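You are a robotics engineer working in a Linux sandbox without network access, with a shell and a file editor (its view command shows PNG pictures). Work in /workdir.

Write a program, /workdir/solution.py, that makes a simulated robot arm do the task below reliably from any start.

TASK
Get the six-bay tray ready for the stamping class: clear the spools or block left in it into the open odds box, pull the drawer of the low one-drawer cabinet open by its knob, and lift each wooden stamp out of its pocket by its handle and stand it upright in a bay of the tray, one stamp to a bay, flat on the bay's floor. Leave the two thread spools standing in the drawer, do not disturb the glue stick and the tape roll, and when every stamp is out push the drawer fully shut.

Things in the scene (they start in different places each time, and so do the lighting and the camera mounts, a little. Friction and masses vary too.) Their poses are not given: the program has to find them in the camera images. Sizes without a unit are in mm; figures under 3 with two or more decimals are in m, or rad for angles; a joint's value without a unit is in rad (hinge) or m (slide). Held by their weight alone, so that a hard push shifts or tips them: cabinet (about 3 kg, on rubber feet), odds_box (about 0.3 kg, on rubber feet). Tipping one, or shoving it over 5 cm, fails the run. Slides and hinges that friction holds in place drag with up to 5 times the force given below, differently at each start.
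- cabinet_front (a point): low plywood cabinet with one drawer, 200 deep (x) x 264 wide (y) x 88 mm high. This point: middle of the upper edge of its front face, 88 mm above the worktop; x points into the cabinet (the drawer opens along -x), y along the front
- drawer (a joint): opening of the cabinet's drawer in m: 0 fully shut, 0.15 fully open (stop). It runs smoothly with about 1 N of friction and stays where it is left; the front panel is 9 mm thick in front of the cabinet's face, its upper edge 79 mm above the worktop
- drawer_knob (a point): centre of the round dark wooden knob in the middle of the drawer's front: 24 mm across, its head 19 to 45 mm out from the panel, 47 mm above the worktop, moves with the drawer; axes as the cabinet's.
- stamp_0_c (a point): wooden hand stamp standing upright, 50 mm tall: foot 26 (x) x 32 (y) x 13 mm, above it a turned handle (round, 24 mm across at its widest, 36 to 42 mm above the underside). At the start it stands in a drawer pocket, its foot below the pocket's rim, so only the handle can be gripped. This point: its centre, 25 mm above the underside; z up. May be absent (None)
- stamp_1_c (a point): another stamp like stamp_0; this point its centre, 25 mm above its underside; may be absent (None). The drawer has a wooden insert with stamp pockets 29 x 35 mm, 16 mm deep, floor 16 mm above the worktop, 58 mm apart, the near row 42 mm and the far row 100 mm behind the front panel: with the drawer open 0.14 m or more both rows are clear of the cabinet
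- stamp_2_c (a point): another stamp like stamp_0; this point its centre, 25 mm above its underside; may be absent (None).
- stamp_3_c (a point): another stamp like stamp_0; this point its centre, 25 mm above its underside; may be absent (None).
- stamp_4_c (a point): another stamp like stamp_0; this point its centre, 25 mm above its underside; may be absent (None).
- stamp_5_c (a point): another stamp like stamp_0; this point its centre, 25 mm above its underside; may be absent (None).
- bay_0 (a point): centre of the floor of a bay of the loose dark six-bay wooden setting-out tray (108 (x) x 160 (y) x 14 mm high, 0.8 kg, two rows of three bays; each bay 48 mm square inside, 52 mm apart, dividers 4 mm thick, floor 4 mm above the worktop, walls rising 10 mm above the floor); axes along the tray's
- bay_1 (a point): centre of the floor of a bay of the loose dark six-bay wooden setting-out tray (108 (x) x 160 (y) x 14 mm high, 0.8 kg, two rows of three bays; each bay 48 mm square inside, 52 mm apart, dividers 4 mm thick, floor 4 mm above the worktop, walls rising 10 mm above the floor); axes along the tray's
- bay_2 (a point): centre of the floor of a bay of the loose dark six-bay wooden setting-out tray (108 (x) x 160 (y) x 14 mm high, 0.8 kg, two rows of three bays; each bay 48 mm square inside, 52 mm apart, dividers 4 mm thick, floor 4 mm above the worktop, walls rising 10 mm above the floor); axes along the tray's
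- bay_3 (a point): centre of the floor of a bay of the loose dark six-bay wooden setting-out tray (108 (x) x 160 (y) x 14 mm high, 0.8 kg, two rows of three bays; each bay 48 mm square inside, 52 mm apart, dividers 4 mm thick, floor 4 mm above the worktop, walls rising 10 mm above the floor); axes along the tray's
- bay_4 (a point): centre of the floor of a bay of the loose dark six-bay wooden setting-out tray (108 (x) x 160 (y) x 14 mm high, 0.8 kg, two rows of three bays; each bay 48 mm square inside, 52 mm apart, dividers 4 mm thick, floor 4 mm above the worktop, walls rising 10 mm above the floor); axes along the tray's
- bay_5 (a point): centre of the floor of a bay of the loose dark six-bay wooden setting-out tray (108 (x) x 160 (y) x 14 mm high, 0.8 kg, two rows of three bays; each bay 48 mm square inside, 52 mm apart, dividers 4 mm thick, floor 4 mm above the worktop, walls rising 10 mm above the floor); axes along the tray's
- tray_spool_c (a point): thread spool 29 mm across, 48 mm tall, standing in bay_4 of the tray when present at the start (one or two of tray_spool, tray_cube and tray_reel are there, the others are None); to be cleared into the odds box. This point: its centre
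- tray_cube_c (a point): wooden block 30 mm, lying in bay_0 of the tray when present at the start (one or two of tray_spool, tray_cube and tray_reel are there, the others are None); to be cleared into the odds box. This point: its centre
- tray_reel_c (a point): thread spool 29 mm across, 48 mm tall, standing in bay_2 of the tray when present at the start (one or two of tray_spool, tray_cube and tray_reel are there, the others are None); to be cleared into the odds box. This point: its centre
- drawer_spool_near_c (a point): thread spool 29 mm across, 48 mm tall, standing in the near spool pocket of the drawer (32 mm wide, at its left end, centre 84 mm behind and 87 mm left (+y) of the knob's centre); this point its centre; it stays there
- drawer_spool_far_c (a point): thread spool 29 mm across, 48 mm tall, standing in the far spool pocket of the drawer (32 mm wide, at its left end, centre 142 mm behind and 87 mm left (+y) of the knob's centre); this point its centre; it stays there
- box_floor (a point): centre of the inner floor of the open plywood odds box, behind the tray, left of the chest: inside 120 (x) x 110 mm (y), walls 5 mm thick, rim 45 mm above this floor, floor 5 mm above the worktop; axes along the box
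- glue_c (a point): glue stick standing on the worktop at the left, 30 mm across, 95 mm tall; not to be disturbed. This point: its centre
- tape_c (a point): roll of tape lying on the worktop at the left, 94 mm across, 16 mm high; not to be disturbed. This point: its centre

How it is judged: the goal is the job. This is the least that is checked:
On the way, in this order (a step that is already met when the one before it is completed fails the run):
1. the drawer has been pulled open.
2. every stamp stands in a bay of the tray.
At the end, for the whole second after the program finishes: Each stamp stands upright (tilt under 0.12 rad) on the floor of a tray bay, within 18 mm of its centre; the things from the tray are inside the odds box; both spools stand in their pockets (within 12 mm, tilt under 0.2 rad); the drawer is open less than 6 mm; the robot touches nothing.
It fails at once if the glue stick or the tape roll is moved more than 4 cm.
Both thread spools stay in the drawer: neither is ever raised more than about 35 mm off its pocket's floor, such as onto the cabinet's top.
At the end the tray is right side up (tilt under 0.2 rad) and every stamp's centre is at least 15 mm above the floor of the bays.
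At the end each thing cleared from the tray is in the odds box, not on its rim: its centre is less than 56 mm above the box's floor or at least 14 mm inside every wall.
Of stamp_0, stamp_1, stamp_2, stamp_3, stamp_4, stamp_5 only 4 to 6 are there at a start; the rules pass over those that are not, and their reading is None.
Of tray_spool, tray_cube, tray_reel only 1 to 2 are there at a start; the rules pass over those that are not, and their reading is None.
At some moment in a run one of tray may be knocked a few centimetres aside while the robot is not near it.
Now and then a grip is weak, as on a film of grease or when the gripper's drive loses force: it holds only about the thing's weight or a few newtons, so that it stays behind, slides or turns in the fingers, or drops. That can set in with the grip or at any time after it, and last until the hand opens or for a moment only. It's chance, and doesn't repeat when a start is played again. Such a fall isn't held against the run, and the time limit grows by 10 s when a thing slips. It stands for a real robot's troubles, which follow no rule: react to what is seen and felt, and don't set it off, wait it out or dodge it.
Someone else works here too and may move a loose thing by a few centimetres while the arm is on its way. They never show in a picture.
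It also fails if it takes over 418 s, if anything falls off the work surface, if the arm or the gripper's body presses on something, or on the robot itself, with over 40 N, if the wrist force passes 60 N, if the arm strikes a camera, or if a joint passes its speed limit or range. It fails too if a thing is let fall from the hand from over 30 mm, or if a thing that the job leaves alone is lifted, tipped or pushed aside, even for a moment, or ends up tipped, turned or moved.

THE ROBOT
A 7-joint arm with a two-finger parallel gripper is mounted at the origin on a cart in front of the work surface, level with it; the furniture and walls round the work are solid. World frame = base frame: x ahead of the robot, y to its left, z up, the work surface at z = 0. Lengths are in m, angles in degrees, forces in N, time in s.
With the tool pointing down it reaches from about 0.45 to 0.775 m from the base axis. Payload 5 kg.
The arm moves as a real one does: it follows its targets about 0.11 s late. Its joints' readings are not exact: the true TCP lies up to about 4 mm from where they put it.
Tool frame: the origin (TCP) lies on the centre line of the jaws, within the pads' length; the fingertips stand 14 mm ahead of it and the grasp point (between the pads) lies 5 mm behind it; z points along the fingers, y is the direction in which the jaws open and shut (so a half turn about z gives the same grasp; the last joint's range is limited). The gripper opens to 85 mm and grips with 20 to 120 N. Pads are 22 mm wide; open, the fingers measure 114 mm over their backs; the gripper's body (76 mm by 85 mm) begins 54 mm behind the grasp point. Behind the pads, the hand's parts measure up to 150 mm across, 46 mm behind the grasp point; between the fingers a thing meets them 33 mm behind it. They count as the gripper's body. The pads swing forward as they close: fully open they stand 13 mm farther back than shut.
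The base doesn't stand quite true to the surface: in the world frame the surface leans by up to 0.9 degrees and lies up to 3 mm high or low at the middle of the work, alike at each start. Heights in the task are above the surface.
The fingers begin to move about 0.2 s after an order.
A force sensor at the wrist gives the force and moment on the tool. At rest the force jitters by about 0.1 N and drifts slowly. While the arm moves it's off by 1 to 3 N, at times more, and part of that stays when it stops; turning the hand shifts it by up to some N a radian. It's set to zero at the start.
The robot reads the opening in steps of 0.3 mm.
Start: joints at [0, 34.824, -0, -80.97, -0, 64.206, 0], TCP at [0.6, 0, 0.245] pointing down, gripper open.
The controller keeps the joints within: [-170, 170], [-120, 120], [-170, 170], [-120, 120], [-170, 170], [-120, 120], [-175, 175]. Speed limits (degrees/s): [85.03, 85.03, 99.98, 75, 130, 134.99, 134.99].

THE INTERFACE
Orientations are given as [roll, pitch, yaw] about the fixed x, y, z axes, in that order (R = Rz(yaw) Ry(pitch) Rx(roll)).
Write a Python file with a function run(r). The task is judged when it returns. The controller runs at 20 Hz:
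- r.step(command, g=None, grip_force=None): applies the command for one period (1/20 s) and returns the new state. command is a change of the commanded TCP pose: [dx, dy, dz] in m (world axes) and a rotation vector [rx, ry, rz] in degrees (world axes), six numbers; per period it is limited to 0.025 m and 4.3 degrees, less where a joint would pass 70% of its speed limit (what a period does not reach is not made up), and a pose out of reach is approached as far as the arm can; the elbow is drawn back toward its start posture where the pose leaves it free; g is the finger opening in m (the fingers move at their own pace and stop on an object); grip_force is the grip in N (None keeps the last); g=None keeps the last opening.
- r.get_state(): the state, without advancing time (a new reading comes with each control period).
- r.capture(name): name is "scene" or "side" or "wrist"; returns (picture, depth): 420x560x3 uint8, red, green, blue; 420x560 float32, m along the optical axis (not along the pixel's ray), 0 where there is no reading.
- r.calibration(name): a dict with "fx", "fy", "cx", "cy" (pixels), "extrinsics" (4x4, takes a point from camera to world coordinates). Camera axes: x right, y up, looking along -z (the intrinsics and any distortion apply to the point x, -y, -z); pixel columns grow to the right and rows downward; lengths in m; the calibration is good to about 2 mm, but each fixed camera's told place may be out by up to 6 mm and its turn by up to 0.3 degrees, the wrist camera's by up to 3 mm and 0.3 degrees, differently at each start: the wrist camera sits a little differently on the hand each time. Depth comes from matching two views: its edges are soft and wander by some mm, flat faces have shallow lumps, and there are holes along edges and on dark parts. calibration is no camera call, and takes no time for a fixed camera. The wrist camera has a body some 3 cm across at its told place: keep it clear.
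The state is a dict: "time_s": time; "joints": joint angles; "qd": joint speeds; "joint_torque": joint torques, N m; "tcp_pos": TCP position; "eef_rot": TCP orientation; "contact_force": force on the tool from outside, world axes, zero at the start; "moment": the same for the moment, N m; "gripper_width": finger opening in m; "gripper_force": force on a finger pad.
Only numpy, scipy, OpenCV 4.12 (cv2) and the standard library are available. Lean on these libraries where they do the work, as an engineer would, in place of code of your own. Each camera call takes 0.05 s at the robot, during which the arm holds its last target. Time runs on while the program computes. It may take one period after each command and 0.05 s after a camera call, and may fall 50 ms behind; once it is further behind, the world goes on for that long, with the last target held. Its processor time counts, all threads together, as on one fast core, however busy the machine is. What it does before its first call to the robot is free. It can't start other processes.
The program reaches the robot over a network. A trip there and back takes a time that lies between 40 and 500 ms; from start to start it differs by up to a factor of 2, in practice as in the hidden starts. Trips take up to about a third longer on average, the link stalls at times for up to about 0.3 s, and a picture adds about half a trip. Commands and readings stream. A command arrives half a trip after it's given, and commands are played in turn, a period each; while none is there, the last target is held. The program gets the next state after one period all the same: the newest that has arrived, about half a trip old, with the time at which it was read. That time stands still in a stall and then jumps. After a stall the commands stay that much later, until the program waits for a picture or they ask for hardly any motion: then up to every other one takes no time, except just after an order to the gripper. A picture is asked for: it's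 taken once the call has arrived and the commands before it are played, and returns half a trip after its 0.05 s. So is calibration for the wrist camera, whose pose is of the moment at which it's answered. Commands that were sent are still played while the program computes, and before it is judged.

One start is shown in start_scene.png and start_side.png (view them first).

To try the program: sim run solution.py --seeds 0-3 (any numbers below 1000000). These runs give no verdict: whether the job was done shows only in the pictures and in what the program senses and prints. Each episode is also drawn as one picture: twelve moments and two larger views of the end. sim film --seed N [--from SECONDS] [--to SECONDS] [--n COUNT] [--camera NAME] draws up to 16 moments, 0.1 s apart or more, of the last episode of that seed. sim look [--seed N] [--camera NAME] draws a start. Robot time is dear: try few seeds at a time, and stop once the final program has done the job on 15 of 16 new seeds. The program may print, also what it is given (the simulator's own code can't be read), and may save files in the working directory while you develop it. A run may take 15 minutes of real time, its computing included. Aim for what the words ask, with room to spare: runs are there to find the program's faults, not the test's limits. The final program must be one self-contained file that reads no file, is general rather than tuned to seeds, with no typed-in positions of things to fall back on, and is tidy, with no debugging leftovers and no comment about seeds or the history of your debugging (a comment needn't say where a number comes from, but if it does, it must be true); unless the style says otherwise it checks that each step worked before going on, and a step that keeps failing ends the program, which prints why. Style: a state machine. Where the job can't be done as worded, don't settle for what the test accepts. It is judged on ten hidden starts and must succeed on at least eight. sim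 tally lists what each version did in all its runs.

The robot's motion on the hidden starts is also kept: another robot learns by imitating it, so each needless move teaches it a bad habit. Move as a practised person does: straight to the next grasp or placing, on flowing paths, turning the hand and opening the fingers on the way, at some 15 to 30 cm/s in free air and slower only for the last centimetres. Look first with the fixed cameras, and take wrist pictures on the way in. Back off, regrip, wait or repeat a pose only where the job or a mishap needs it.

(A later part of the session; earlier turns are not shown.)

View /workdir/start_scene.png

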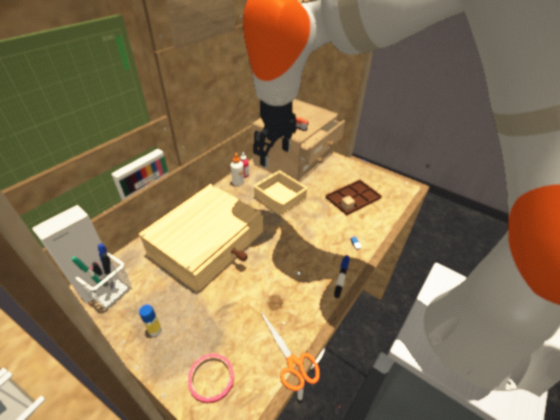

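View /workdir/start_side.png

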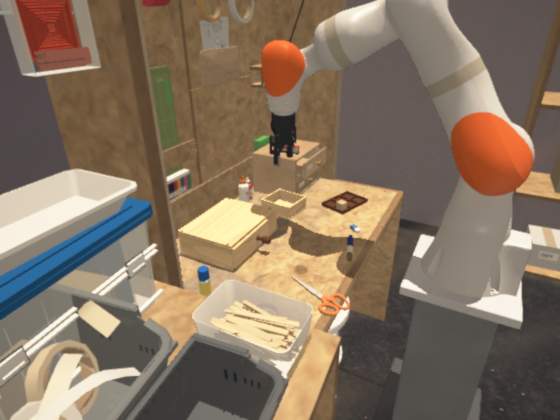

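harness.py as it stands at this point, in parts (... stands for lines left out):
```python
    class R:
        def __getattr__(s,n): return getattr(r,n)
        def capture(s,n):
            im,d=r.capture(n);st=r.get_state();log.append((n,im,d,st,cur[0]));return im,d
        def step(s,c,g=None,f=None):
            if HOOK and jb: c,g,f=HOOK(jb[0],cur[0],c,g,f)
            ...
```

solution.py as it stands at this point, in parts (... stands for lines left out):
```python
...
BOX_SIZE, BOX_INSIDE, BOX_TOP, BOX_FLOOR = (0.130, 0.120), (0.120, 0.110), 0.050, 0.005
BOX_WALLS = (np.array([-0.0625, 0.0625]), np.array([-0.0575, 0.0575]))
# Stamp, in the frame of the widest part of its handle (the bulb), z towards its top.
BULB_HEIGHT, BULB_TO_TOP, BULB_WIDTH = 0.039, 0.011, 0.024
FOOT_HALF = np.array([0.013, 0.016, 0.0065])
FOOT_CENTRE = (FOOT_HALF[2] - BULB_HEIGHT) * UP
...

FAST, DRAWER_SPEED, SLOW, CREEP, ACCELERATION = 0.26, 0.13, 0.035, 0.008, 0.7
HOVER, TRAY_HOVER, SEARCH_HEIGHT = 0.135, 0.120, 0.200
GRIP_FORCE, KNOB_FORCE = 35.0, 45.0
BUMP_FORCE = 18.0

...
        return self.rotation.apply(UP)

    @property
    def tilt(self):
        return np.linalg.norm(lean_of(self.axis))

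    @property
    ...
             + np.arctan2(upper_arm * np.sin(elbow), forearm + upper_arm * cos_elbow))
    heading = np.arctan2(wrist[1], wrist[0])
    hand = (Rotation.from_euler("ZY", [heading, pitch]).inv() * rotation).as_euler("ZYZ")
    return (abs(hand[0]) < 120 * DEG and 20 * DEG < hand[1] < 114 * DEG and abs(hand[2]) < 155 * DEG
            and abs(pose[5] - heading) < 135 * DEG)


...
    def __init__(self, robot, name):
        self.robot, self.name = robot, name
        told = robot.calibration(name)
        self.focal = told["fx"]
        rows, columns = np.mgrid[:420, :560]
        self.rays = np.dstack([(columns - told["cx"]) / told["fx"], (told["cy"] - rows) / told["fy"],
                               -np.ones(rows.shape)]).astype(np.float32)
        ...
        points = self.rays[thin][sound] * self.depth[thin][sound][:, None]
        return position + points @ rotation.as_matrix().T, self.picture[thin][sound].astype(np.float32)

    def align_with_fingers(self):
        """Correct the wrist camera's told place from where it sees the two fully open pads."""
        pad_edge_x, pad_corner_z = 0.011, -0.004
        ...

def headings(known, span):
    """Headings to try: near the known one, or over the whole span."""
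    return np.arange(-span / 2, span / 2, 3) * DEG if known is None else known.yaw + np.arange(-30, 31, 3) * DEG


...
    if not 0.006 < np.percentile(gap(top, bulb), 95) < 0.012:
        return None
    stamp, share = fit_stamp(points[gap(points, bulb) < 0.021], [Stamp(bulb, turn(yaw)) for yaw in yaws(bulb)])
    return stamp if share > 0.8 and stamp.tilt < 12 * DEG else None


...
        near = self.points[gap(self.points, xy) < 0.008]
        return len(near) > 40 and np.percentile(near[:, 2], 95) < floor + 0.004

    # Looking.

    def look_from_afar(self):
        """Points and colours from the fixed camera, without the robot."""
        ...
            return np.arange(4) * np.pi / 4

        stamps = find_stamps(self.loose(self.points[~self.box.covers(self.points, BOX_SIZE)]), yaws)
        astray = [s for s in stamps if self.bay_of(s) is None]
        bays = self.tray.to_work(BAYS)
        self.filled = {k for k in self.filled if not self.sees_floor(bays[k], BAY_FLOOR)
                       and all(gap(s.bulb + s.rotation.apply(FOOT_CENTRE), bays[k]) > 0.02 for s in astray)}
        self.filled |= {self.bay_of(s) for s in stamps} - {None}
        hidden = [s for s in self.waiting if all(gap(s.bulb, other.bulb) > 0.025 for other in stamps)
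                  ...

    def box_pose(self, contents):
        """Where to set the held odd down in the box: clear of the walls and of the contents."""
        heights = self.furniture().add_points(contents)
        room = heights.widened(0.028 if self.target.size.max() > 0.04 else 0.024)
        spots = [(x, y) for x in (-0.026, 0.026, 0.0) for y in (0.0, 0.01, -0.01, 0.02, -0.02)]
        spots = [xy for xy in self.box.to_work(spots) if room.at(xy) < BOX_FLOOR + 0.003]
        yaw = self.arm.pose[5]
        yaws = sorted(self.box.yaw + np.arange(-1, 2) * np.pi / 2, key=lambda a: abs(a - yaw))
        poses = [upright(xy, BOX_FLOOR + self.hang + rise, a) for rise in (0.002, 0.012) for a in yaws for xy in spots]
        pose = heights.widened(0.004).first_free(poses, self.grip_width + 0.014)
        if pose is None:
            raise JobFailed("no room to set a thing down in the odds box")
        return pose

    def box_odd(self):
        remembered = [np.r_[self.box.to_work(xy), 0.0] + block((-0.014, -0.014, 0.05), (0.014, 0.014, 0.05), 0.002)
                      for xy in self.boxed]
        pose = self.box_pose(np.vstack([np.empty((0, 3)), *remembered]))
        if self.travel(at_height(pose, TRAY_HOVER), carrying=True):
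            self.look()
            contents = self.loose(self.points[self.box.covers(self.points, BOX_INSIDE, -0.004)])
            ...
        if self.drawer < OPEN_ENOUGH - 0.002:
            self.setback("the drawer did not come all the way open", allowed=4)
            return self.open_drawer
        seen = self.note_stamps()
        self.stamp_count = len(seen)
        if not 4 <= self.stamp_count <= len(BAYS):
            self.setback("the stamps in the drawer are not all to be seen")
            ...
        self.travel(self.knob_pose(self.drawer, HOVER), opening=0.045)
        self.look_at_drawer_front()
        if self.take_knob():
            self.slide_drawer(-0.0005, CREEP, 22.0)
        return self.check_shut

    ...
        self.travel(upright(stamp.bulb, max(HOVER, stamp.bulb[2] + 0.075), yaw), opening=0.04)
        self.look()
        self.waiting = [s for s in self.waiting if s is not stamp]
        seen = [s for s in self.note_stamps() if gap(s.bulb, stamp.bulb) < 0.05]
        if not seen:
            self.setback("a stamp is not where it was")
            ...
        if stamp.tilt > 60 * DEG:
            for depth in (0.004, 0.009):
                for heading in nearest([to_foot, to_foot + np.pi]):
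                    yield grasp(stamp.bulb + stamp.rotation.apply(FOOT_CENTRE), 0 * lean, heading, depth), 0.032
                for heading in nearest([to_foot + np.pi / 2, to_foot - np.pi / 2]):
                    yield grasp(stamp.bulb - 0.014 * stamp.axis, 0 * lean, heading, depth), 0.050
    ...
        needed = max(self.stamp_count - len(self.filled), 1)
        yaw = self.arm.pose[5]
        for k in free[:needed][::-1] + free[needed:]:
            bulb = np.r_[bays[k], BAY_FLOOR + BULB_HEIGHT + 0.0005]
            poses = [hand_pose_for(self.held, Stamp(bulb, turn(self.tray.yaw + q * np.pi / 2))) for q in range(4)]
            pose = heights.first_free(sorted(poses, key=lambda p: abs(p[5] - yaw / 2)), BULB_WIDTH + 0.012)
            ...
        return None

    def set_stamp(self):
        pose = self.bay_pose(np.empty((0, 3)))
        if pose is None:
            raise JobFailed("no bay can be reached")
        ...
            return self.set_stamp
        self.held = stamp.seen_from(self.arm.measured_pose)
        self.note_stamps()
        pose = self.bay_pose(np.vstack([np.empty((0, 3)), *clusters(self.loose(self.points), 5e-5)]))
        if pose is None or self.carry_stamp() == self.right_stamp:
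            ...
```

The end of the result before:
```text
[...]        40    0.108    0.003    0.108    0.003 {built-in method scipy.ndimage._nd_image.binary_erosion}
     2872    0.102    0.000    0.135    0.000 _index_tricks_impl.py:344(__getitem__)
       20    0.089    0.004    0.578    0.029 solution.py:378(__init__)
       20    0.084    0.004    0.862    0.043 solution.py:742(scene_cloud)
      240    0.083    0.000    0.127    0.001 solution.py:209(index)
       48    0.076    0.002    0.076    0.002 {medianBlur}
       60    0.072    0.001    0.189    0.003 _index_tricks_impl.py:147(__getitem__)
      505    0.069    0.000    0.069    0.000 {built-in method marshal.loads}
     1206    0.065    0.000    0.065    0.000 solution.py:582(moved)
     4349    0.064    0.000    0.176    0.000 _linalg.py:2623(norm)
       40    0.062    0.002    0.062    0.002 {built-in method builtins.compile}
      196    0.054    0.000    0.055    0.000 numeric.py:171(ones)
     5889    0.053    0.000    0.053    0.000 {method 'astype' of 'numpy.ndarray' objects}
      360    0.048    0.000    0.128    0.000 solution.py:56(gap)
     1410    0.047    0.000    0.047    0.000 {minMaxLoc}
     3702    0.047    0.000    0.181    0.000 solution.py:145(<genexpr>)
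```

```bash
cd /workdir; python3 - <<'E'
s=open('solution.py').read()
s=s.replace("    return stamp if share > 0.8 and stamp.tilt < 12 * DEG else None","    return Stamp(stamp.bulb, turn(stamp.yaw)) if share > 0.8 and stamp.tilt < 9 * DEG else None")
s=s.replace("np.arange(-span / 2, span / 2, 3) * DEG if known is None else known.yaw + np.arange(-30, 31, 3) * DEG","np.arange(-span / 2, span / 2, 4) * DEG if known is None else known.yaw + np.arange(-28, 29, 4) * DEG")
open('solution.py','w').write(s)
E
cat >> off.py <<'E'
        if tag=='dr18':
            z=j.points[:,2]*1000;print('LEVELS',[np.median(z[abs(z-h)<3.5]).round(1) for h in(0,16,32,65,79,88)])
E
python3 off.py | grep LEVELS; cat solution.py harness.py > dev.py; time sim run dev.py --seeds 0-3
```

```text
LEVELS [np.float64(-0.0), np.float64(16.2), np.float64(32.1), np.float64(64.0), np.float64(78.3), np.float64(88.0)]
LEVELS [np.float64(-0.1), np.float64(18.9), np.float64(32.1), np.float64(64.1), np.float64(78.3), np.float64(88.1)]
seed 0: stopped at 118.11 s: the program stopped with an error, or used up its computing time (118.11 s, 1.9 s of it while the program computed)
  peaks (forces smoothed over 0.04 s; joint_speed as a share of its limit): {'wrist_N': 24.72, 'joint_speed': 0.48}; upsets: ['tray knocked at 53.9 s']
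  printed:
    Traceback (most recent call last):
      File "/workdir/dev.py", line 1364, in run
        pickle.dump((log,states,snaps,job.clutter.data),open('/workdir/data/r_%s.pkl'%tag,'wb'))
        ~~~~~~~~~~~^^^^^^^^^^^^^^^^^^^^^^^^^^^^^^^^^^^^^^^^^^^^^^^^^^^^^^^^^^^^^^^^^^^^^^^^^^^^^
    OSError: [Errno 27] File too large
    TAG 9192
    0.0 survey F0 w85.5 [599, 3, 245, -1, 0, 0] 
    3.5 find_odd F2 w49.9 [420, -208, 135, 0, 0, 10] [30.2 28.2] 34 False spots 0 unseen set()
    5.5 grip_odd F12 w29.3 [425, -213, 31, 0, 0, 6] 
    6.5 s: a thing from the tray slipped out of the fingers
    6.5 box_odd F8 w3.7 [449, -198, 120, 0, 0, 13] 
    8.0 search_odd F3 w70.0 [425, -213, 200, 0, 0, 0] 
    9.4 find_odd F2 w49.9 [425, -213, 135, 0, 0, 11] [29.4 28.6] 34 False spots 0 unseen set()
    13.3 grip_odd F14 w29.3 [426, -213, 31, 0, 0, 99] 
    17.9 box_odd F10 w43.3 [651, -70, 34, 0, 0, 82] 
    25.1 open_drawer F9 w22.1 [449, 194, 47, 0, 0, -3] cab [636.9 186.1] -2.52 dr 146.0
    27.3 count_stamps F8 w39.9 [532, 162, 135, 0, 0, -3] tgt [530.6 162.1  53.7] tilt 0 waiting [0, 0, 0, 0, 0, 0] dr 145.1
    29.5 grip_stamp F5 w21.8 [531, 162, 53, 0, 0, -18] 
    30.8 set_stamp F4 w0.0 [511, 56, 132, 0, 0, -15] held [ 0.  0. -1.] ax [-0.  0.]
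    30.8 s: a stamp slipped out of the fingers
    30.8 stamp_lost F0 w0.0 [511, 56, 132, 0, 0, -15] 
    32.6 search_stamp F3 w70.0 [530, 162, 200, 0, 0, 0] set() w6
    34.1 find_stamp F2 w39.9 [529, 104, 135, 0, 0, -3] tgt [527.8 104.   53.6] tilt 0 waiting [0, 0, 0, 0, 0, 0] dr 145.1
    36.2 grip_stamp F5 w21.8 [528, 104, 53, 0, 0, -18] 
    40.5 set_stamp F5 w21.8 [443, -317, 42, 1, 0, -4] held [ 0.5 -0.2 -1.2] ax [ 0.1 -0.7]
    41.3 release_stamp F1 w35.9 [443, -317, 42, 1, 0, -4] {0} w5
    44.7 find_stamp F4 w39.9 [586, 102, 135, 0, 0, -3] tgt [585.8 101.4  53.5] tilt 0 waiting [0, 0, 0, 28, 0] dr 145.1
    46.8 grip_stamp F5 w21.8 [586, 101, 53, 0, 0, -18] 
    51.1 set_stamp F4 w21.8 [495, -308, 42, 1, 0, -4] held [ 0.3 -0.2 -1.1] ax [ 0.1 -0.6]
    51.9 release_stamp F1 w35.9 [495, -308, 42, 1, 0, -4] {0, 1} w4
    55.6 find_stamp F3 w39.9 [532, 219, 135, 0, 0, -3] tgt [533.2 220.3  53.4] tilt 0 waiting [0, 0, 0, 0] dr 145.1
    57.7 grip_stamp F5 w21.8 [533, 220, 52, 0, 0, -18] 
    61.2 s: the tray has moved 36 mm
    64.4 set_stamp F5 w21.8 [446, -301, 42, 1, 0, 85] held [ 0.7 -0.1 -1.3] ax [0.6 0. ]
    65.1 release_stamp F4 w35.9 [446, -301, 42, 1, 0, 85] {0, 1, 2} w3
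    69.3 find_stamp F5 w39.9 [531, 163, 135, 0, 0, -3] tgt [530.6 162.7  53.6] tilt 0 waiting [0, 0, 0] dr 145.1
    71.4 grip_stamp F4 w21.8 [531, 163, 53, 0, 0, -18] 
    77.9 set_stamp F4 w21.8 [497, -292, 42, 0, 0, 80] held [ 0.6 -0.2 -1.1] ax [ 0.3 -0.4]
    78.7 release_stamp F4 w35.9 [497, -292, 42, 0, 0, 80] {0, 1, 2, 3} w2
    82.8 find_stamp F5 w39.9 [588, 160, 135, 0, 0, -3] tgt [589.  159.4  53.5] tilt 0 waiting [0, 0] dr 145.1
    84.8 grip_stamp F4 w21.8 [589, 159, 53, 0, 0, -18] 
    91.2 set_stamp F4 w21.8 [437, -249, 42, 0, 0, 82] held [ 0.2 -0.1 -1.1] ax [0.  0.4]
    92.0 release_stamp F4 w35.9 [437, -249, 42, 0, 0, 82] {0, 1, 2, 3, 4} w1
    96.1 find_stamp F5 w39.9 [591, 217, 135, 0, 0, -3] tgt [591.5 217.6  53.5] tilt 0 waiting [0] dr 145.1
    98.1 grip_stamp F4 w21.8 [592, 218, 53, 0, 0, -18] 
    103.0 set_stamp F6 w21.8 [488, -240, 42, 0, 0, -95] held [ 0.6 -0.1 -1. ] ax [0.3 0. ]
    103.8 release_stamp F4 w35.9 [488, -240, 42, 0, 0, -95] {0, 1, 2, 3, 4, 5} w1
    105.8 s: a stamp is not where it was
    105.8 find_stamp F6 w39.9 [457, -328, 135, 0, 0, -90] tgt [591.5 217.6  53.5] tilt 0 waiting [] dr 145.1
    108.2 check_tray F4 w45.1 [458, -289, 155, 0, 0, -30] {0, 1, 2, 3, 4, 5} w0
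    115.8 shut_drawer F24 w22.1 [595, 189, 47, 0, 0, -2] cab [636.9 187.2] -2.33 dr 0.0
    118.0 check_shut F25 w45.1 [595, 189, 134, 0, 0, -2] cab [636.7 186.1] -2.40 dr 0.0
    DONE 1 6 6
seed 1: ran (16.85 s, 0.2 s of it while the program computed)
  peaks (forces smoothed over 0.04 s; joint_speed as a share of its limit): {'wrist_N': 8.99, 'joint_speed': 0.45}
  printed:
    TAG 1017
    0.0 survey F0 w85.5 [599, 3, 245, -1, 0, 0] 
    3.3 find_odd F3 w49.9 [414, -354, 136, 0, 0, -6] [27.1 26.6] 52 True spots 1 unseen set()
    5.0 grip_odd F6 w27.8 [407, -362, 38, 0, 0, -6] 
    10.2 box_odd F6 w41.9 [652, -111, 41, 0, 0, 91] 
    13.6 find_odd F4 w49.9 [417, -256, 135, 0, 0, -4] [28.4 30.3] 34 False spots 0 unseen set()
    15.4 grip_odd F8 w29.3 [417, -255, 31, 0, 0, -3] 
    Traceback (most recent call last):
      File "/workdir/dev.py", line 1352, in run
        cur[0]=n=state.__name__;i=len(states);c0=_t.process_time();state=state()
                                                                         ~~~~~^^
      File "/workdir/dev.py", line 988, in box_odd
        pose = self.box_pose(np.vstack([np.empty((0, 3)), *remembered]))
      File "/workdir/dev.py", line 982, in box_pose
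        raise JobFailed("no room to set a thing down in the odds box")
    program.JobFailed: no room to set a thing down in the odds box
seed 2: ran (16.95 s, 0.15 s of it while the program computed)
  peaks (forces smoothed over 0.04 s; joint_speed as a share of its limit): {'wrist_N': 7.07, 'joint_speed': 0.42}; upsets: ['odds_box was moved 19 mm at 7.2 s']
  printed:
    TAG 2897
    0.0 survey F0 w85.5 [600, 2, 246, 0, 0, 0] 
    3.2 find_odd F3 w49.9 [406, -308, 136, 0, 0, -22] [25.9 26.3] 52 True spots 1 unseen set()
    5.2 grip_odd F9 w27.8 [406, -321, 38, 0, 0, -7] 
    10.3 box_odd F7 w41.9 [661, -73, 41, 0, 0, -96] 
    13.5 find_odd F2 w49.9 [477, -289, 137, 0, 0, -20] [25.6 27.9] 52 True spots 0 unseen set()
    15.5 grip_odd F8 w27.8 [477, -288, 38, 0, 0, -5] 
    Traceback (most recent call last):
      File "/workdir/dev.py", line 1352, in run
        cur[0]=n=state.__name__;i=len(states);c0=_t.process_time();state=state()
                                                                         ~~~~~^^
      File "/workdir/dev.py", line 988, in box_odd
        pose = self.box_pose(np.vstack([np.empty((0, 3)), *remembered]))
      File "/workdir/dev.py", line 982, in box_pose
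        raise JobFailed("no room to set a thing down in the odds box")
    program.JobFailed: no room to set a thing down in the odds box
seed 3: ran (20.37 s, 0.26 s of it while the program computed)
  peaks (forces smoothed over 0.04 s; joint_speed as a share of its limit): {'wrist_N': 9.93, 'joint_speed': 0.46}; upsets: ['odds_box was moved 25 mm at 1.7 s']
  printed:
    TAG 8604
    0.0 survey F0 w85.5 [599, 3, 246, -1, 0, 0] 
    3.6 find_odd F3 w49.9 [397, -349, 135, 0, 0, -14] [26.3 26.7] 52 True spots 1 unseen set()
    5.4 grip_odd F17 w27.8 [388, -350, 38, 0, 0, -14] 
    11.3 box_odd F6 w41.9 [644, -87, 41, 0, 0, 90] 
    14.9 find_odd F2 w49.9 [417, -253, 135, 0, 0, -16] [28.2 29.1] 34 False spots 0 unseen set()
    18.8 grip_odd F27 w29.6 [417, -252, 31, 0, 0, -106] 
    Traceback (most recent call last):
      File "/workdir/dev.py", line 1352, in run
        cur[0]=n=state.__name__;i=len(states);c0=_t.process_time();state=state()
                                                                         ~~~~~^^
      File "/workdir/dev.py", line 988, in box_odd
        pose = self.box_pose(np.vstack([np.empty((0, 3)), *remembered]))
      File "/workdir/dev.py", line 982, in box_pose
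        raise JobFailed("no room to set a thing down in the odds box")
    program.JobFailed: no room to set a thing down in the odds box
seed 0 drawn, picture: /workdir/pics/film_14_0.png
seed 1 drawn, picture: /workdir/pics/film_14_1.png
seed 2 drawn, picture: /workdir/pics/film_14_2.png
seed 3 drawn, picture: /workdir/pics/film_14_3.png
4 run

real	6m28.004s
user	0m0.067s
sys	0m0.019s
```

```bash
cd /workdir; wc -l solution.py; rm data/r_9192.pkl; ls -la data/r_*; cat > t.py <<'E'
from solution import *
import pickle
np.set_printoptions(precision=1,suppress=True,linewidth=170)
log,states,snaps,cl=pickle.load(open('data/r_8604.pkl','rb'))
for n,s in states:
    if np.linalg.norm(s['contact_force'])>5: print(n,round(s['time_s'],2),s['tcp_pos']*1000,s['contact_force'],s['gripper_width'],round(s['gripper_force']))
ims=[l[1][...,::-1] for l in log]
print([l[4] for l in log],[(s[0],s[2]['box']) for s in snaps])
cv2.imwrite('a.png',np.vstack([np.hstack(ims[:3]),np.hstack(ims[3:6])]))
E
python3 t.py
```

View /workdir/a.png

```bash
cd /workdir; sim film --seed 0 --from 29.2 --to 31 --n 12 --camera wrist
```

```text
1325 solution.py
-rw-r--r-- 1 agent agent 12297142 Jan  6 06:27 data/r_1017.pkl
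-rw-r--r-- 1 agent agent 12387099 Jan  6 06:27 data/r_2897.pkl
-rw-r--r-- 1 agent agent 12313074 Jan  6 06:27 data/r_8604.pkl
grip_odd 5.38 [ 387.9 -350.6   34. ] [-1.2  2.1 17.2] 0.028125999999999998 26
grip_odd 5.43 [ 387.9 -350.6   34.1] [-0.7  0.7  5.7] 0.027839 34
box_odd 5.49 [ 387.9 -350.6   34.1] [-0.5  0.6  5.5] 0.027839 34
box_odd 5.53 [ 388.  -350.6   34.1] [-0.5  0.7  5.6] 0.027839 34
box_odd 5.56 [ 387.9 -350.6   34.1] [-0.5  0.6  5.5] 0.027839 34
box_odd 5.62 [ 387.9 -350.6   34.1] [-0.5  0.6  5.5] 0.027839 34
box_odd 5.68 [ 387.9 -350.6   34.1] [-0.6  0.6  5.4] 0.027839 34
grip_odd 18.77 [ 417.6 -252.2   27.9] [-3.   0.5 27.2] 0.029560999999999997 32
grip_odd 18.83 [ 417.6 -252.3   28.1] [-1.3 -0.2  9. ] 0.029560999999999997 33
['survey', 'survey', 'find_odd', 'box_odd', 'box_odd', 'find_odd'] [('find_odd', {'xy': array([ 0.7, -0.1]), 'yaw': np.float64(-0.017453292519943295)}), ('box_odd', {'xy': array([ 0.6, -0.1]), 'yaw': np.float64(0.0018047794124741688)}), ('find_odd', {'xy': array([ 0.6, -0.1]), 'yaw': np.float64(0.0018047794124741688)})]
```

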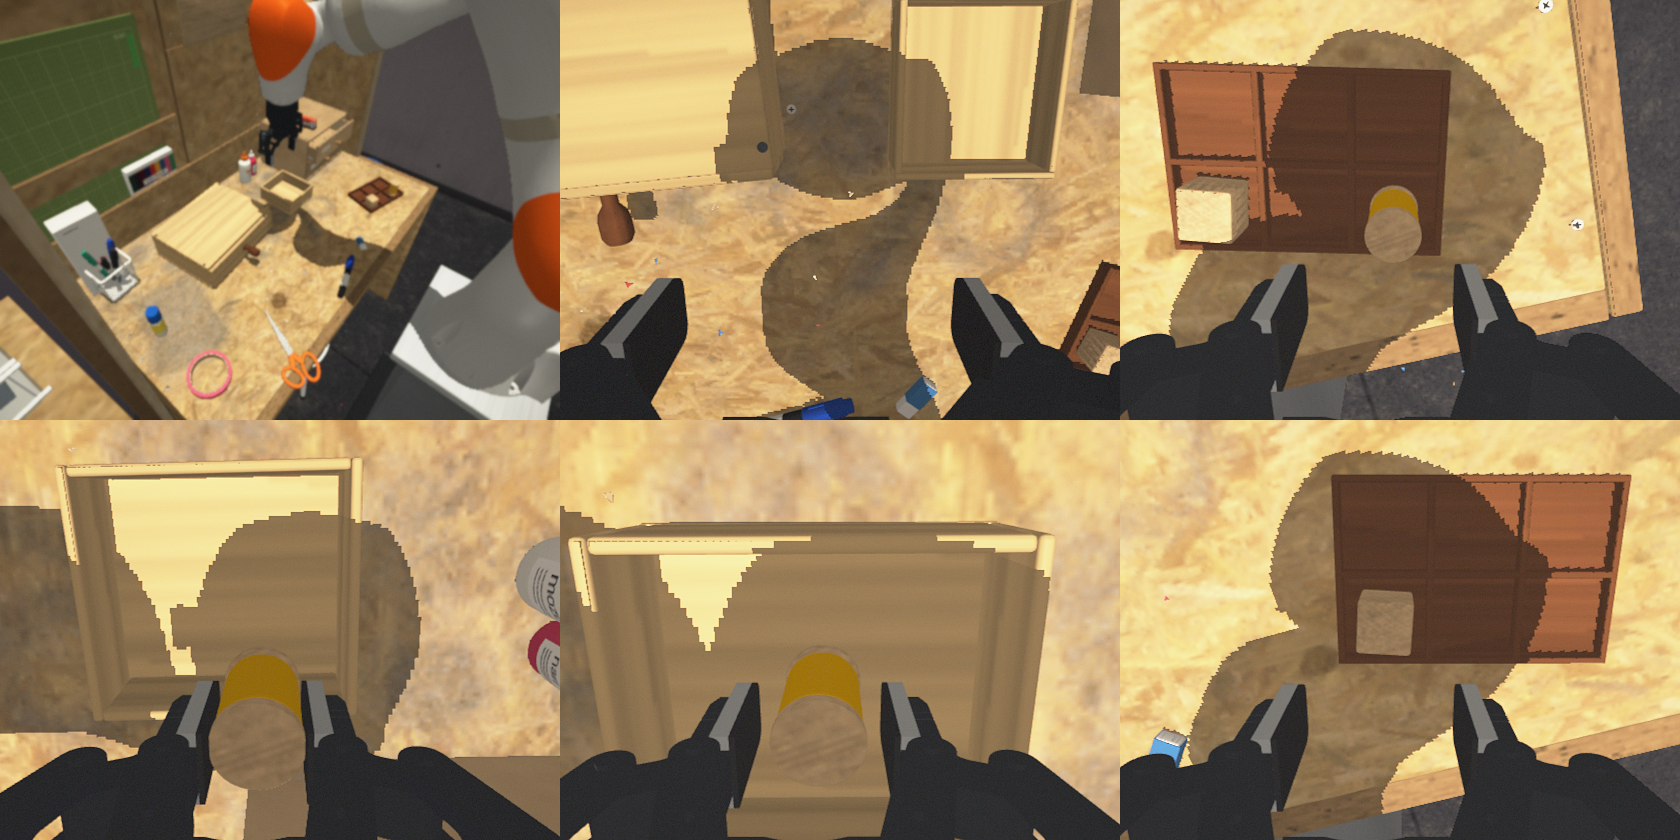

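```text
picture: /workdir/pics/part_0_0.png
```

View /workdir/pics/part_0_0.png

```bash
cd /workdir; cat > ed.py <<'E'
def edit(*pairs,f='solution.py'):
    s=open(f).read()
    for a,b in pairs:
        assert s.count(a)==1,(s.count(a),a)
        s=s.replace(a,b)
    open(f,'w').write(s)
E
python3 - <<'E'
from ed import edit
edit(("""114 * DEG and abs(hand[2]) < 155 * DEG
            and abs(pose[5]""","""114 * DEG and abs(wrap(hand[2] - np.pi)) < 155 * DEG
            and abs(pose[5]"""),
("""        self.focal = told["fx"]
""","""        self.focal, self.centre = told["fx"], np.array([told["cy"], told["cx"]])
"""),
("""    def align_with_fingers(self):""",'''    def shows(self, point, radius):
        """Whether a ball, in the tool frame, lies within the last wrist picture and not behind the hand."""
        x, y, z = self.rotation.inv().apply(point - self.position)
        pixel, size = self.centre + np.array([y, -x]) * self.focal / z, radius * self.focal / -z
        low, high = (pixel - size).astype(int), (pixel + size).astype(int)
        if z > -0.05 or np.any(low < 0) or np.any(high > self.depth.shape):
            return False
        depth = self.depth[low[0]:high[0], low[1]:high[1]]
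        return np.mean((depth > 0) & (depth < min(-z - 0.03, 0.165))) < 0.05

    def align_with_fingers(self):'''),
("""        astray = [s for s in stamps if self.bay_of(s) is None]
""","""        stamps = [s for s in stamps if s.stands_on(POCKET_FLOOR) or s.stands_on(BAY_FLOOR) or self.in_plain_view(s)]
        astray = [s for s in stamps if self.bay_of(s) is None]
"""),
("""    # Looking.
""","""    def in_plain_view(self, stamp):
        seen = stamp.seen_from(self.arm.measured_pose)
        return self.wrist.shows(seen.bulb, 0.014) and self.wrist.shows(seen.foot, 0.008)

    # Looking.
"""),
("""    @property
    def tilt(self):""","""    @property
    def foot(self):
        return self.bulb + self.rotation.apply(FOOT_CENTRE)

    @property
    def tilt(self):"""),
("gap(s.bulb + s.rotation.apply(FOOT_CENTRE), bays[k])","gap(s.foot, bays[k])"),
("grasp(stamp.bulb + stamp.rotation.apply(FOOT_CENTRE), 0","grasp(stamp.foot, 0"),
("""        self.note_stamps()
        pose = self.bay_pose(""","""        pose = self.bay_pose("""),
("BULB_HEIGHT, BULB_TO_TOP, BULB_WIDTH = 0.039, 0.011, 0.024","BULB_HEIGHT, BULB_TO_TOP, BULB_WIDTH = 0.038, 0.011, 0.024"),
("BAY_FLOOR + BULB_HEIGHT + 0.0005]","BAY_FLOOR + BULB_HEIGHT + 0.0008]"),
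("""        heights = self.furniture().add_points(contents)
        room = heights.widened(0.028 if self.target.size.max() > 0.04 else 0.024)
        spots = [(x, y) for x in (-0.026, 0.026, 0.0) for y in (0.0, 0.01, -0.01, 0.02, -0.02)]
""","""        heights = self.furniture().add_points(contents)
        for xy in self.boxed:
            if not self.sees_floor(self.box.to_work(xy), BOX_FLOOR):
                heights.draw(self.box, xy, (0.03, 0.03), BOX_TOP)
        room = heights.widened(0.028 if self.target.size.max() > 0.04 else 0.024)
        # The first of two things goes to the back, where the camera sees it when the second arrives.
        rows = np.array([0.026, -0.026, 0.032, -0.032, 0.0]) * (1 if self.odd_spots else -1)
        spots = [(x, y) for x in rows for y in (0.0, 0.01, -0.01, 0.026, -0.026)]
"""),
("""        remembered = [np.r_[self.box.to_work(xy), 0.0] + block((-0.014, -0.014, 0.05), (0.014, 0.014, 0.05), 0.002)
                      for xy in self.boxed]
        pose = self.box_pose(np.vstack([np.empty((0, 3)), *remembered]))
""","""        pose = self.box_pose(np.empty((0, 3)))
"""),
("self.slide_drawer(-0.0005, CREEP, 22.0)","self.slide_drawer(0.0, CREEP, 22.0)"),
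("GRIP_FORCE, KNOB_FORCE = 35.0, 45.0","GRIP_FORCE, KNOB_FORCE = 35.0, 40.0"),
)
edit(("log.append((n,im,d,st,cur[0]))","log.append((n,im,d,st,cur[0]))"),
("    pickle.dump((log,states,snaps,job.clutter.data),open('/workdir/data/r_%s.pkl'%tag,'wb'))","""    import os,glob
    for f in glob.glob('/workdir/data/r_%s_*'%tag): os.remove(f)
    pickle.dump((states,job.clutter.data),open('/workdir/data/r_%s.pkl'%tag,'wb'))
    sn={s[1]:s for s in snaps}
    for i,l in enumerate(log): pickle.dump((l,sn.get(i)),open('/workdir/data/r_%s_%02d.pkl'%(tag,i),'wb'))"""),f='harness.py')
E
df -h . | tail -1; rm data/r_*; cat solution.py harness.py > dev.py; time sim run dev.py --seeds 1-4
```

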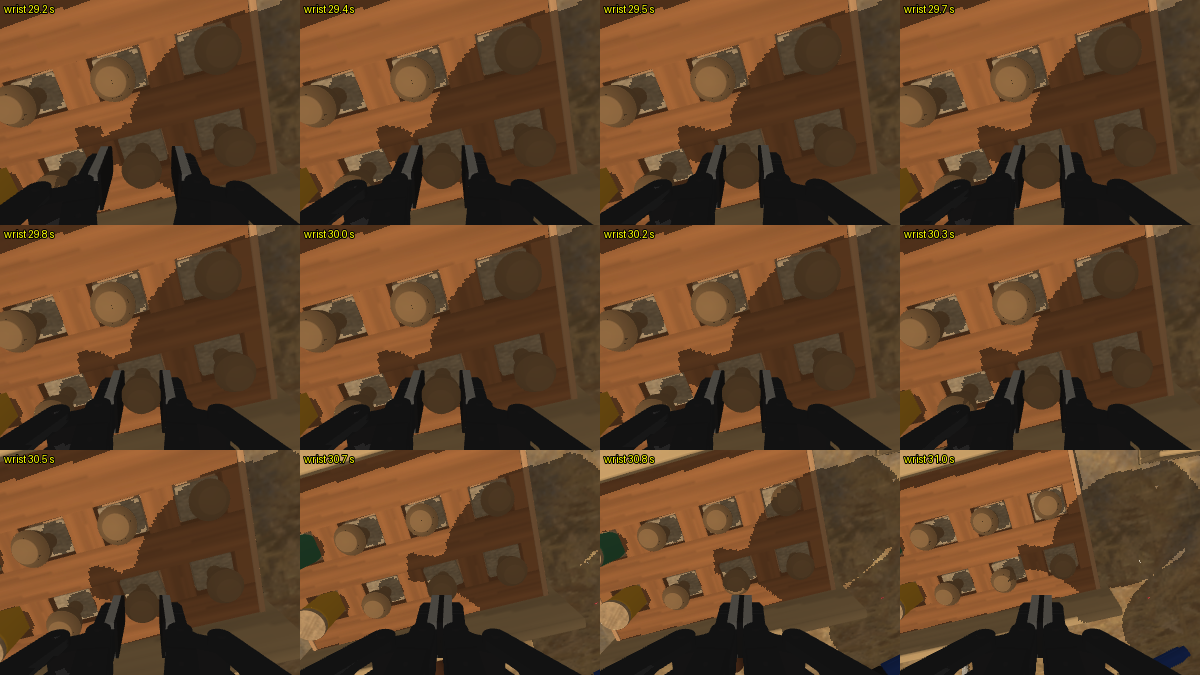

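```text
/dev/vda        252G  2.1G   80G   3% /
seed 1: ran (84.43 s, 1.17 s of it while the program computed)
  peaks (forces smoothed over 0.04 s; joint_speed as a share of its limit): {'wrist_N': 55.61, 'joint_speed': 0.69}; upsets: ['tray knocked at 42.5 s']
  printed:
    TAG 1017
    0.0 survey F0 w85.5 [599, 3, 245, -1, 0, 0] 
    3.4 find_odd F3 w49.9 [414, -354, 136, 0, 0, -6] [24.7 26.7] 52 True spots 1 unseen set()
    5.1 grip_odd F8 w27.8 [406, -362, 38, 0, 0, -6] 
    9.9 box_odd F6 w41.9 [678, -111, 41, 0, 0, 0] 
    12.7 find_odd F3 w49.9 [417, -256, 136, 0, 0, -4] [29.5 29.9] 34 False spots 0 unseen set()
    14.5 grip_odd F7 w29.3 [417, -255, 31, 0, 0, -4] 
    18.6 s: the hand bumped into something
    18.6 box_odd F68 w29.3 [594, -111, 119, 0, 0, 0] 
    21.2 box_odd F2 w43.3 [660, -111, 34, 0, 0, 0] 
    27.6 open_drawer F10 w22.4 [445, 189, 47, 0, 0, 11] cab [629.8 224.1] 10.83 dr 146.0
    29.4 count_stamps F10 w39.9 [533, 176, 135, 0, 0, 11] tgt [533.  176.   53.3] tilt 0 waiting [0, 0, 0, 0] dr 144.9
    31.0 grip_stamp F6 w21.8 [533, 176, 52, 0, 0, 11] 
    35.5 set_stamp F4 w21.8 [464, -312, 42, 0, -2, -6] held [-0.6 -0.1 -0.7] ax [ 2.  -0.1]
    36.1 release_stamp F1 w35.9 [464, -312, 42, 0, -2, -6] {3} w3
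    39.3 find_stamp F3 w39.9 [600, 131, 134, 0, 0, 11] tgt [600.6 130.2  53.4] tilt 0 waiting [0, 0, 0] dr 144.9
    41.2 grip_stamp F6 w21.8 [601, 130, 52, 0, 0, 11] 
    44.5 s: the tray has moved 38 mm
    45.8 set_stamp F4 w21.8 [389, -338, 42, 0, -2, -4] held [-0.6 -0.1 -0.7] ax [1.8 0.1]
    46.4 release_stamp F1 w35.9 [389, -338, 42, 0, -2, -4] {2, 3} w2
    50.1 find_stamp F3 w39.9 [522, 233, 134, 0, 0, 11] tgt [522.4 233.4  53.3] tilt 0 waiting [0, 0] dr 144.9
    51.6 grip_stamp F6 w21.8 [522, 233, 52, 0, 0, 11] 
    56.2 set_stamp F4 w21.8 [444, -289, 42, 0, -2, -6] held [-0.5  0.2 -0.7] ax [ 1.8 -0.3]
    56.8 release_stamp F1 w35.9 [444, -289, 42, 0, -2, -6] {2, 3, 5} w1
    60.4 find_stamp F3 w39.9 [578, 244, 134, 0, 0, 11] tgt [579.4 244.   53.3] tilt 0 waiting [0] dr 144.9
    62.0 grip_stamp F6 w21.8 [579, 244, 52, 0, 0, 11] 
    62.9 set_stamp F4 w0.0 [569, 214, 133, 0, 0, 10] held [ 0.  0. -1.] ax [0. 0.]
    62.9 s: a stamp slipped out of the fingers
    62.9 stamp_lost F0 w0.0 [569, 214, 133, 0, 0, 10] 
    64.2 search_stamp F3 w70.0 [580, 244, 200, 0, 0, 0] {2, 3, 5} w1
    65.4 find_stamp F2 w39.9 [578, 243, 135, 0, 0, 11] tgt [579.5 244.1  53.4] tilt 0 waiting [0] dr 144.9
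    66.9 grip_stamp F6 w21.8 [580, 244, 52, 0, 0, 11] 
    71.7 set_stamp F4 w21.8 [392, -286, 42, -1, -2, -8] held [-0.7  0.  -0.7] ax [1.8 0.5]
    72.2 release_stamp F1 w35.9 [392, -286, 42, -1, -2, -8] {2, 3, 4, 5} w0
    73.9 check_tray F3 w45.1 [399, -337, 155, 0, 0, -8] {2, 3, 4, 5} w0
    81.2 shut_drawer F18 w22.4 [588, 217, 47, 0, 0, 11] cab [629.6 225.1] 11.06 dr 0.0
    82.9 check_shut F18 w45.1 [588, 217, 134, 0, 0, 11] cab [629.9 223.9] 10.90 dr 0.0
    DONE 2 4 4
seed 2: ran (93.03 s, 1.1 s of it while the program computed)
  peaks (forces smoothed over 0.04 s; joint_speed as a share of its limit): {'wrist_N': 53.51, 'joint_speed': 0.68}; upsets: ['odds_box was moved 19 mm at 6.7 s', 'tray knocked at 50.4 s']
  printed:
    TAG 2897
    0.0 survey F0 w85.5 [600, 2, 246, 0, 0, 0] 
    3.2 find_odd F2 w49.9 [406, -308, 136, 0, 0, -22] [24.6 27.7] 52 True spots 1 unseen set()
    5.0 grip_odd F8 w27.8 [406, -320, 38, 0, 0, -22] 
    9.6 box_odd F7 w41.9 [686, -96, 41, 0, 0, -6] 
    12.5 find_odd F3 w49.9 [478, -289, 136, 0, 0, -20] [27.7 26.1] 52 True spots 0 unseen set()
    14.3 grip_odd F7 w27.8 [476, -289, 38, 0, 0, -20] 
    18.5 s: the hand bumped into something
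    18.5 box_odd F59 w27.8 [602, -87, 119, 0, 0, -7] 
    20.9 box_odd F2 w41.9 [612, -88, 41, 0, 0, -6] 
    27.1 open_drawer F8 w22.4 [423, 192, 47, 0, 0, -2] cab [610.7 186. ] -1.72 dr 146.0
    28.8 count_stamps F2 w39.9 [506, 160, 135, 0, 0, -2] tgt [505.  159.4  53.6] tilt 0 waiting [0, 0, 0, 0, 0] dr 144.6
    30.4 grip_stamp F5 w21.8 [505, 159, 53, 0, 0, -2] 
    35.1 set_stamp F5 w21.8 [407, -319, 42, 0, -2, -20] held [ 0.4  0.3 -1. ] ax [ 2.1 -0.4]
    35.8 release_stamp F1 w35.9 [407, -319, 42, 0, -2, -20] {0} w4
    39.2 find_stamp F5 w39.9 [562, 100, 133, 0, 0, -2] tgt [561.1 100.3  53.5] tilt 0 waiting [0, 0, 0, 0] dr 144.6
    40.8 grip_stamp F6 w21.8 [561, 100, 53, 0, 0, -2] 
    44.9 set_stamp F4 w21.8 [474, -289, 47, 1, -3, -20] held [0.6 0.5 4.5] ax [ 2.6 -1.7]
    45.7 release_stamp F2 w35.9 [474, -289, 47, 1, -3, -20] {0, 3} w3
    48.9 find_stamp F3 w39.9 [563, 158, 132, 0, 0, -2] tgt [562.7 158.   53.5] tilt 0 waiting [0, 0, 0] dr 144.6
    50.5 grip_stamp F6 w21.8 [563, 158, 53, 0, 0, -2] 
    51.4 set_stamp F4 w0.0 [553, 127, 133, 0, 0, -3] held [ 0.  0. -1.] ax [0. 0.]
    51.4 s: a stamp slipped out of the fingers
    51.4 stamp_lost F0 w0.0 [553, 127, 133, 0, 0, -3] 
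    52.6 search_stamp F2 w70.0 [563, 158, 200, 0, 0, 0] {0, 3} w3
    53.8 find_stamp F2 w39.9 [563, 157, 135, 0, 0, -2] tgt [563.  157.4  53.4] tilt 0 waiting [0, 0, 0] dr 144.6
    55.4 grip_stamp F6 w21.8 [563, 157, 52, 0, 0, -2] 
    58.5 s: the tray has moved 36 mm
    59.8 set_stamp F4 w21.8 [456, -291, 42, -1, -2, -21] held [ 0.4  0.3 -1.1] ax [2.1 0.1]
    60.4 release_stamp F1 w35.9 [456, -291, 42, -1, -2, -21] {0, 2, 3} w2
    63.8 find_stamp F3 w39.9 [507, 217, 132, 0, 0, -2] tgt [506.6 217.6  53.6] tilt 0 waiting [0, 0] dr 144.6
    65.4 grip_stamp F5 w21.8 [507, 218, 53, 0, 0, -2] 
    70.1 set_stamp F4 w21.8 [524, -261, 42, 2, -1, 68] held [ 0.7  0.2 -1. ] ax [1.9 0.1]
    70.7 release_stamp F2 w35.9 [524, -261, 42, 2, -1, 68] {0, 2, 3, 5} w1
    74.4 find_stamp F3 w39.9 [565, 216, 132, 0, 0, -2] tgt [564.7 215.8  53.5] tilt 0 waiting [0] dr 144.6
    76.0 grip_stamp F7 w21.8 [565, 216, 53, 0, 0, -2] 
    80.4 set_stamp F6 w21.8 [475, -242, 42, -1, -2, -21] held [ 0.7  0.2 -0.7] ax [2.1 0.5]
    81.0 release_stamp F1 w35.9 [475, -242, 42, -1, -2, -21] {0, 2, 3, 4, 5} w0
    82.7 check_tray F2 w45.1 [467, -295, 155, 0, 0, -21] {0, 2, 3, 4, 5} w0
    89.9 shut_drawer F10 w22.4 [569, 187, 47, 0, 0, -2] cab [610.7 185.3] -1.74 dr 0.0
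    91.6 check_shut F10 w45.1 [569, 187, 135, 0, 0, -2] cab [610.6 185.7] -1.25 dr 0.0
    DONE 2 5 5
seed 3: stopped at 19.15 s: the force at the wrist passed 60 N (19.15 s, 0.47 s of it while the program computed)
  peaks (forces smoothed over 0.04 s; joint_speed as a share of its limit): {'wrist_N': 73.76, 'joint_speed': 0.68}; upsets: ['odds_box was moved 25 mm at 1.8 s']
  printed:
    TAG 8604
    0.0 survey F0 w85.5 [599, 3, 246, -1, 0, 0] 
    3.8 find_odd F2 w49.9 [397, -349, 136, 0, 0, -14] [25.8 27.9] 52 True spots 1 unseen set()
    5.6 grip_odd F11 w27.8 [388, -351, 38, 0, 0, -14] 
    10.8 box_odd F6 w41.9 [671, -87, 41, 0, 0, 1] 
    13.6 find_odd F3 w49.9 [417, -253, 136, 0, 0, -16] [28.1 29.9] 34 False spots 0 unseen set()
    15.4 grip_odd F14 w29.3 [417, -252, 31, 0, 0, -15] 
seed 4: ran (94.67 s, 0.82 s of it while the program computed)
  peaks (forces smoothed over 0.04 s; joint_speed as a share of its limit): {'wrist_N': 20.35, 'joint_speed': 0.42}
  printed:
    TAG 3960
    0.0 survey F0 w85.5 [599, 3, 248, -1, 0, 0] 
    3.5 find_odd F2 w49.9 [480, -323, 135, 0, 0, -18] [26.4 27.1] 53 True spots 0 unseen {0}
    5.4 grip_odd F19 w27.8 [477, -322, 39, 0, 0, -18] 
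    10.0 box_odd F5 w41.9 [635, -89, 42, 0, 0, 0] 
    12.9 find_odd F3 w49.9 [412, -359, 136, 0, 0, -15] [26.4 27.1] 53 True spots 0 unseen set()
    19.9 open_drawer F12 w22.4 [471, 210, 47, 0, 0, -1] cab [658.6 205.8] -1.23 dr 146.0
    21.8 count_stamps F8 w39.9 [554, 179, 135, 0, 0, -1] tgt [552.6 178.6  54. ] tilt 0 waiting [0, 0, 0, 0, 0, 0] dr 145.7
    23.5 grip_stamp F4 w21.8 [553, 179, 53, 0, 0, -1] 
    28.3 set_stamp F4 w21.8 [462, -372, 42, -1, -2, -15] held [ 0.4 -0.3 -1. ] ax [ 2.2 -0. ]
    29.0 release_stamp F1 w35.9 [462, -372, 42, -1, -2, -15] {1} w5
    32.5 find_stamp F3 w39.9 [552, 121, 134, 0, 0, -1] tgt [550.6 121.   54. ] tilt 0 waiting [0, 0, 0, 0, 0] dr 145.7
    34.1 grip_stamp F4 w21.8 [551, 121, 53, 0, 0, -1] 
    39.0 set_stamp F4 w21.8 [411, -358, 46, 4, -3, -14] held [0.8 0.3 3.6] ax [ 2.2 -4.7]
    39.6 release_stamp F1 w35.9 [411, -358, 46, 4, -3, -14] {0, 1} w4
    43.2 find_stamp F3 w39.9 [609, 120, 133, 0, 0, -1] tgt [608.6 119.3  53.9] tilt 0 waiting [0, 0, 0, 0] dr 145.7
    44.9 grip_stamp F4 w21.8 [609, 119, 53, 0, 0, -1] 
    49.4 set_stamp F4 w21.8 [475, -322, 42, -1, -2, -16] held [ 0.7  0.  -1. ] ax [2.4 0.4]
    50.0 release_stamp F1 w35.9 [475, -322, 42, -1, -2, -16] {0, 1, 3} w3
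    53.6 find_stamp F2 w39.9 [611, 177, 133, 0, 0, -1] tgt [610.2 177.4  53.7] tilt 0 waiting [0, 0, 0] dr 145.7
    55.2 grip_stamp F4 w21.8 [610, 177, 53, 0, 0, -1] 
    59.9 set_stamp F4 w21.8 [425, -308, 42, 0, -2, -15] held [ 0.9 -0.1 -1. ] ax [ 2.1 -0.5]
    60.5 release_stamp F1 w35.9 [425, -308, 42, 0, -2, -15] {0, 1, 2, 3} w2
    64.3 find_stamp F3 w39.9 [553, 237, 133, 0, 0, -1] tgt [553.9 236.8  53.9] tilt 0 waiting [0, 0] dr 145.7
    65.9 grip_stamp F4 w21.8 [554, 237, 53, 0, 0, -1] 
    70.5 set_stamp F4 w21.8 [489, -271, 42, -1, -2, -14] held [ 1.   0.1 -1.2] ax [2.2 0. ]
    71.2 release_stamp F2 w35.9 [489, -271, 42, -1, -2, -14] {0, 1, 2, 3, 5} w1
    74.8 find_stamp F2 w39.9 [612, 235, 133, 0, 0, -1] tgt [612.1 235.1  53.6] tilt 0 waiting [0] dr 145.7
    76.6 grip_stamp F3 w21.8 [612, 235, 53, 0, 0, -1] 
    81.3 set_stamp F3 w21.8 [439, -258, 42, -1, -2, -13] held [ 0.6  0.2 -1.2] ax [2.  0.6]
    82.0 release_stamp F1 w35.9 [439, -258, 42, -1, -2, -13] {0, 1, 2, 3, 4, 5} w0
    83.8 check_tray F4 w45.1 [437, -312, 155, 0, 0, -13] {0, 1, 2, 3, 4, 5} w0
    91.3 shut_drawer F20 w22.4 [617, 207, 47, 0, 0, -1] cab [658.6 205.7] -1.23 dr 0.0
    93.1 check_shut F20 w45.1 [617, 207, 134, 0, 0, -1] cab [658.2 204.4] -0.99 dr 0.0
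    DONE 1 6 6
seed 1 drawn, picture: /workdir/pics/film_18_1.png
seed 2 drawn, picture: /workdir/pics/film_18_2.png
seed 3 drawn, picture: /workdir/pics/film_18_3.png
seed 4 drawn, picture: /workdir/pics/film_18_4.png
4 run

real	6m41.973s
user	0m0.042s
sys	0m0.008s
```

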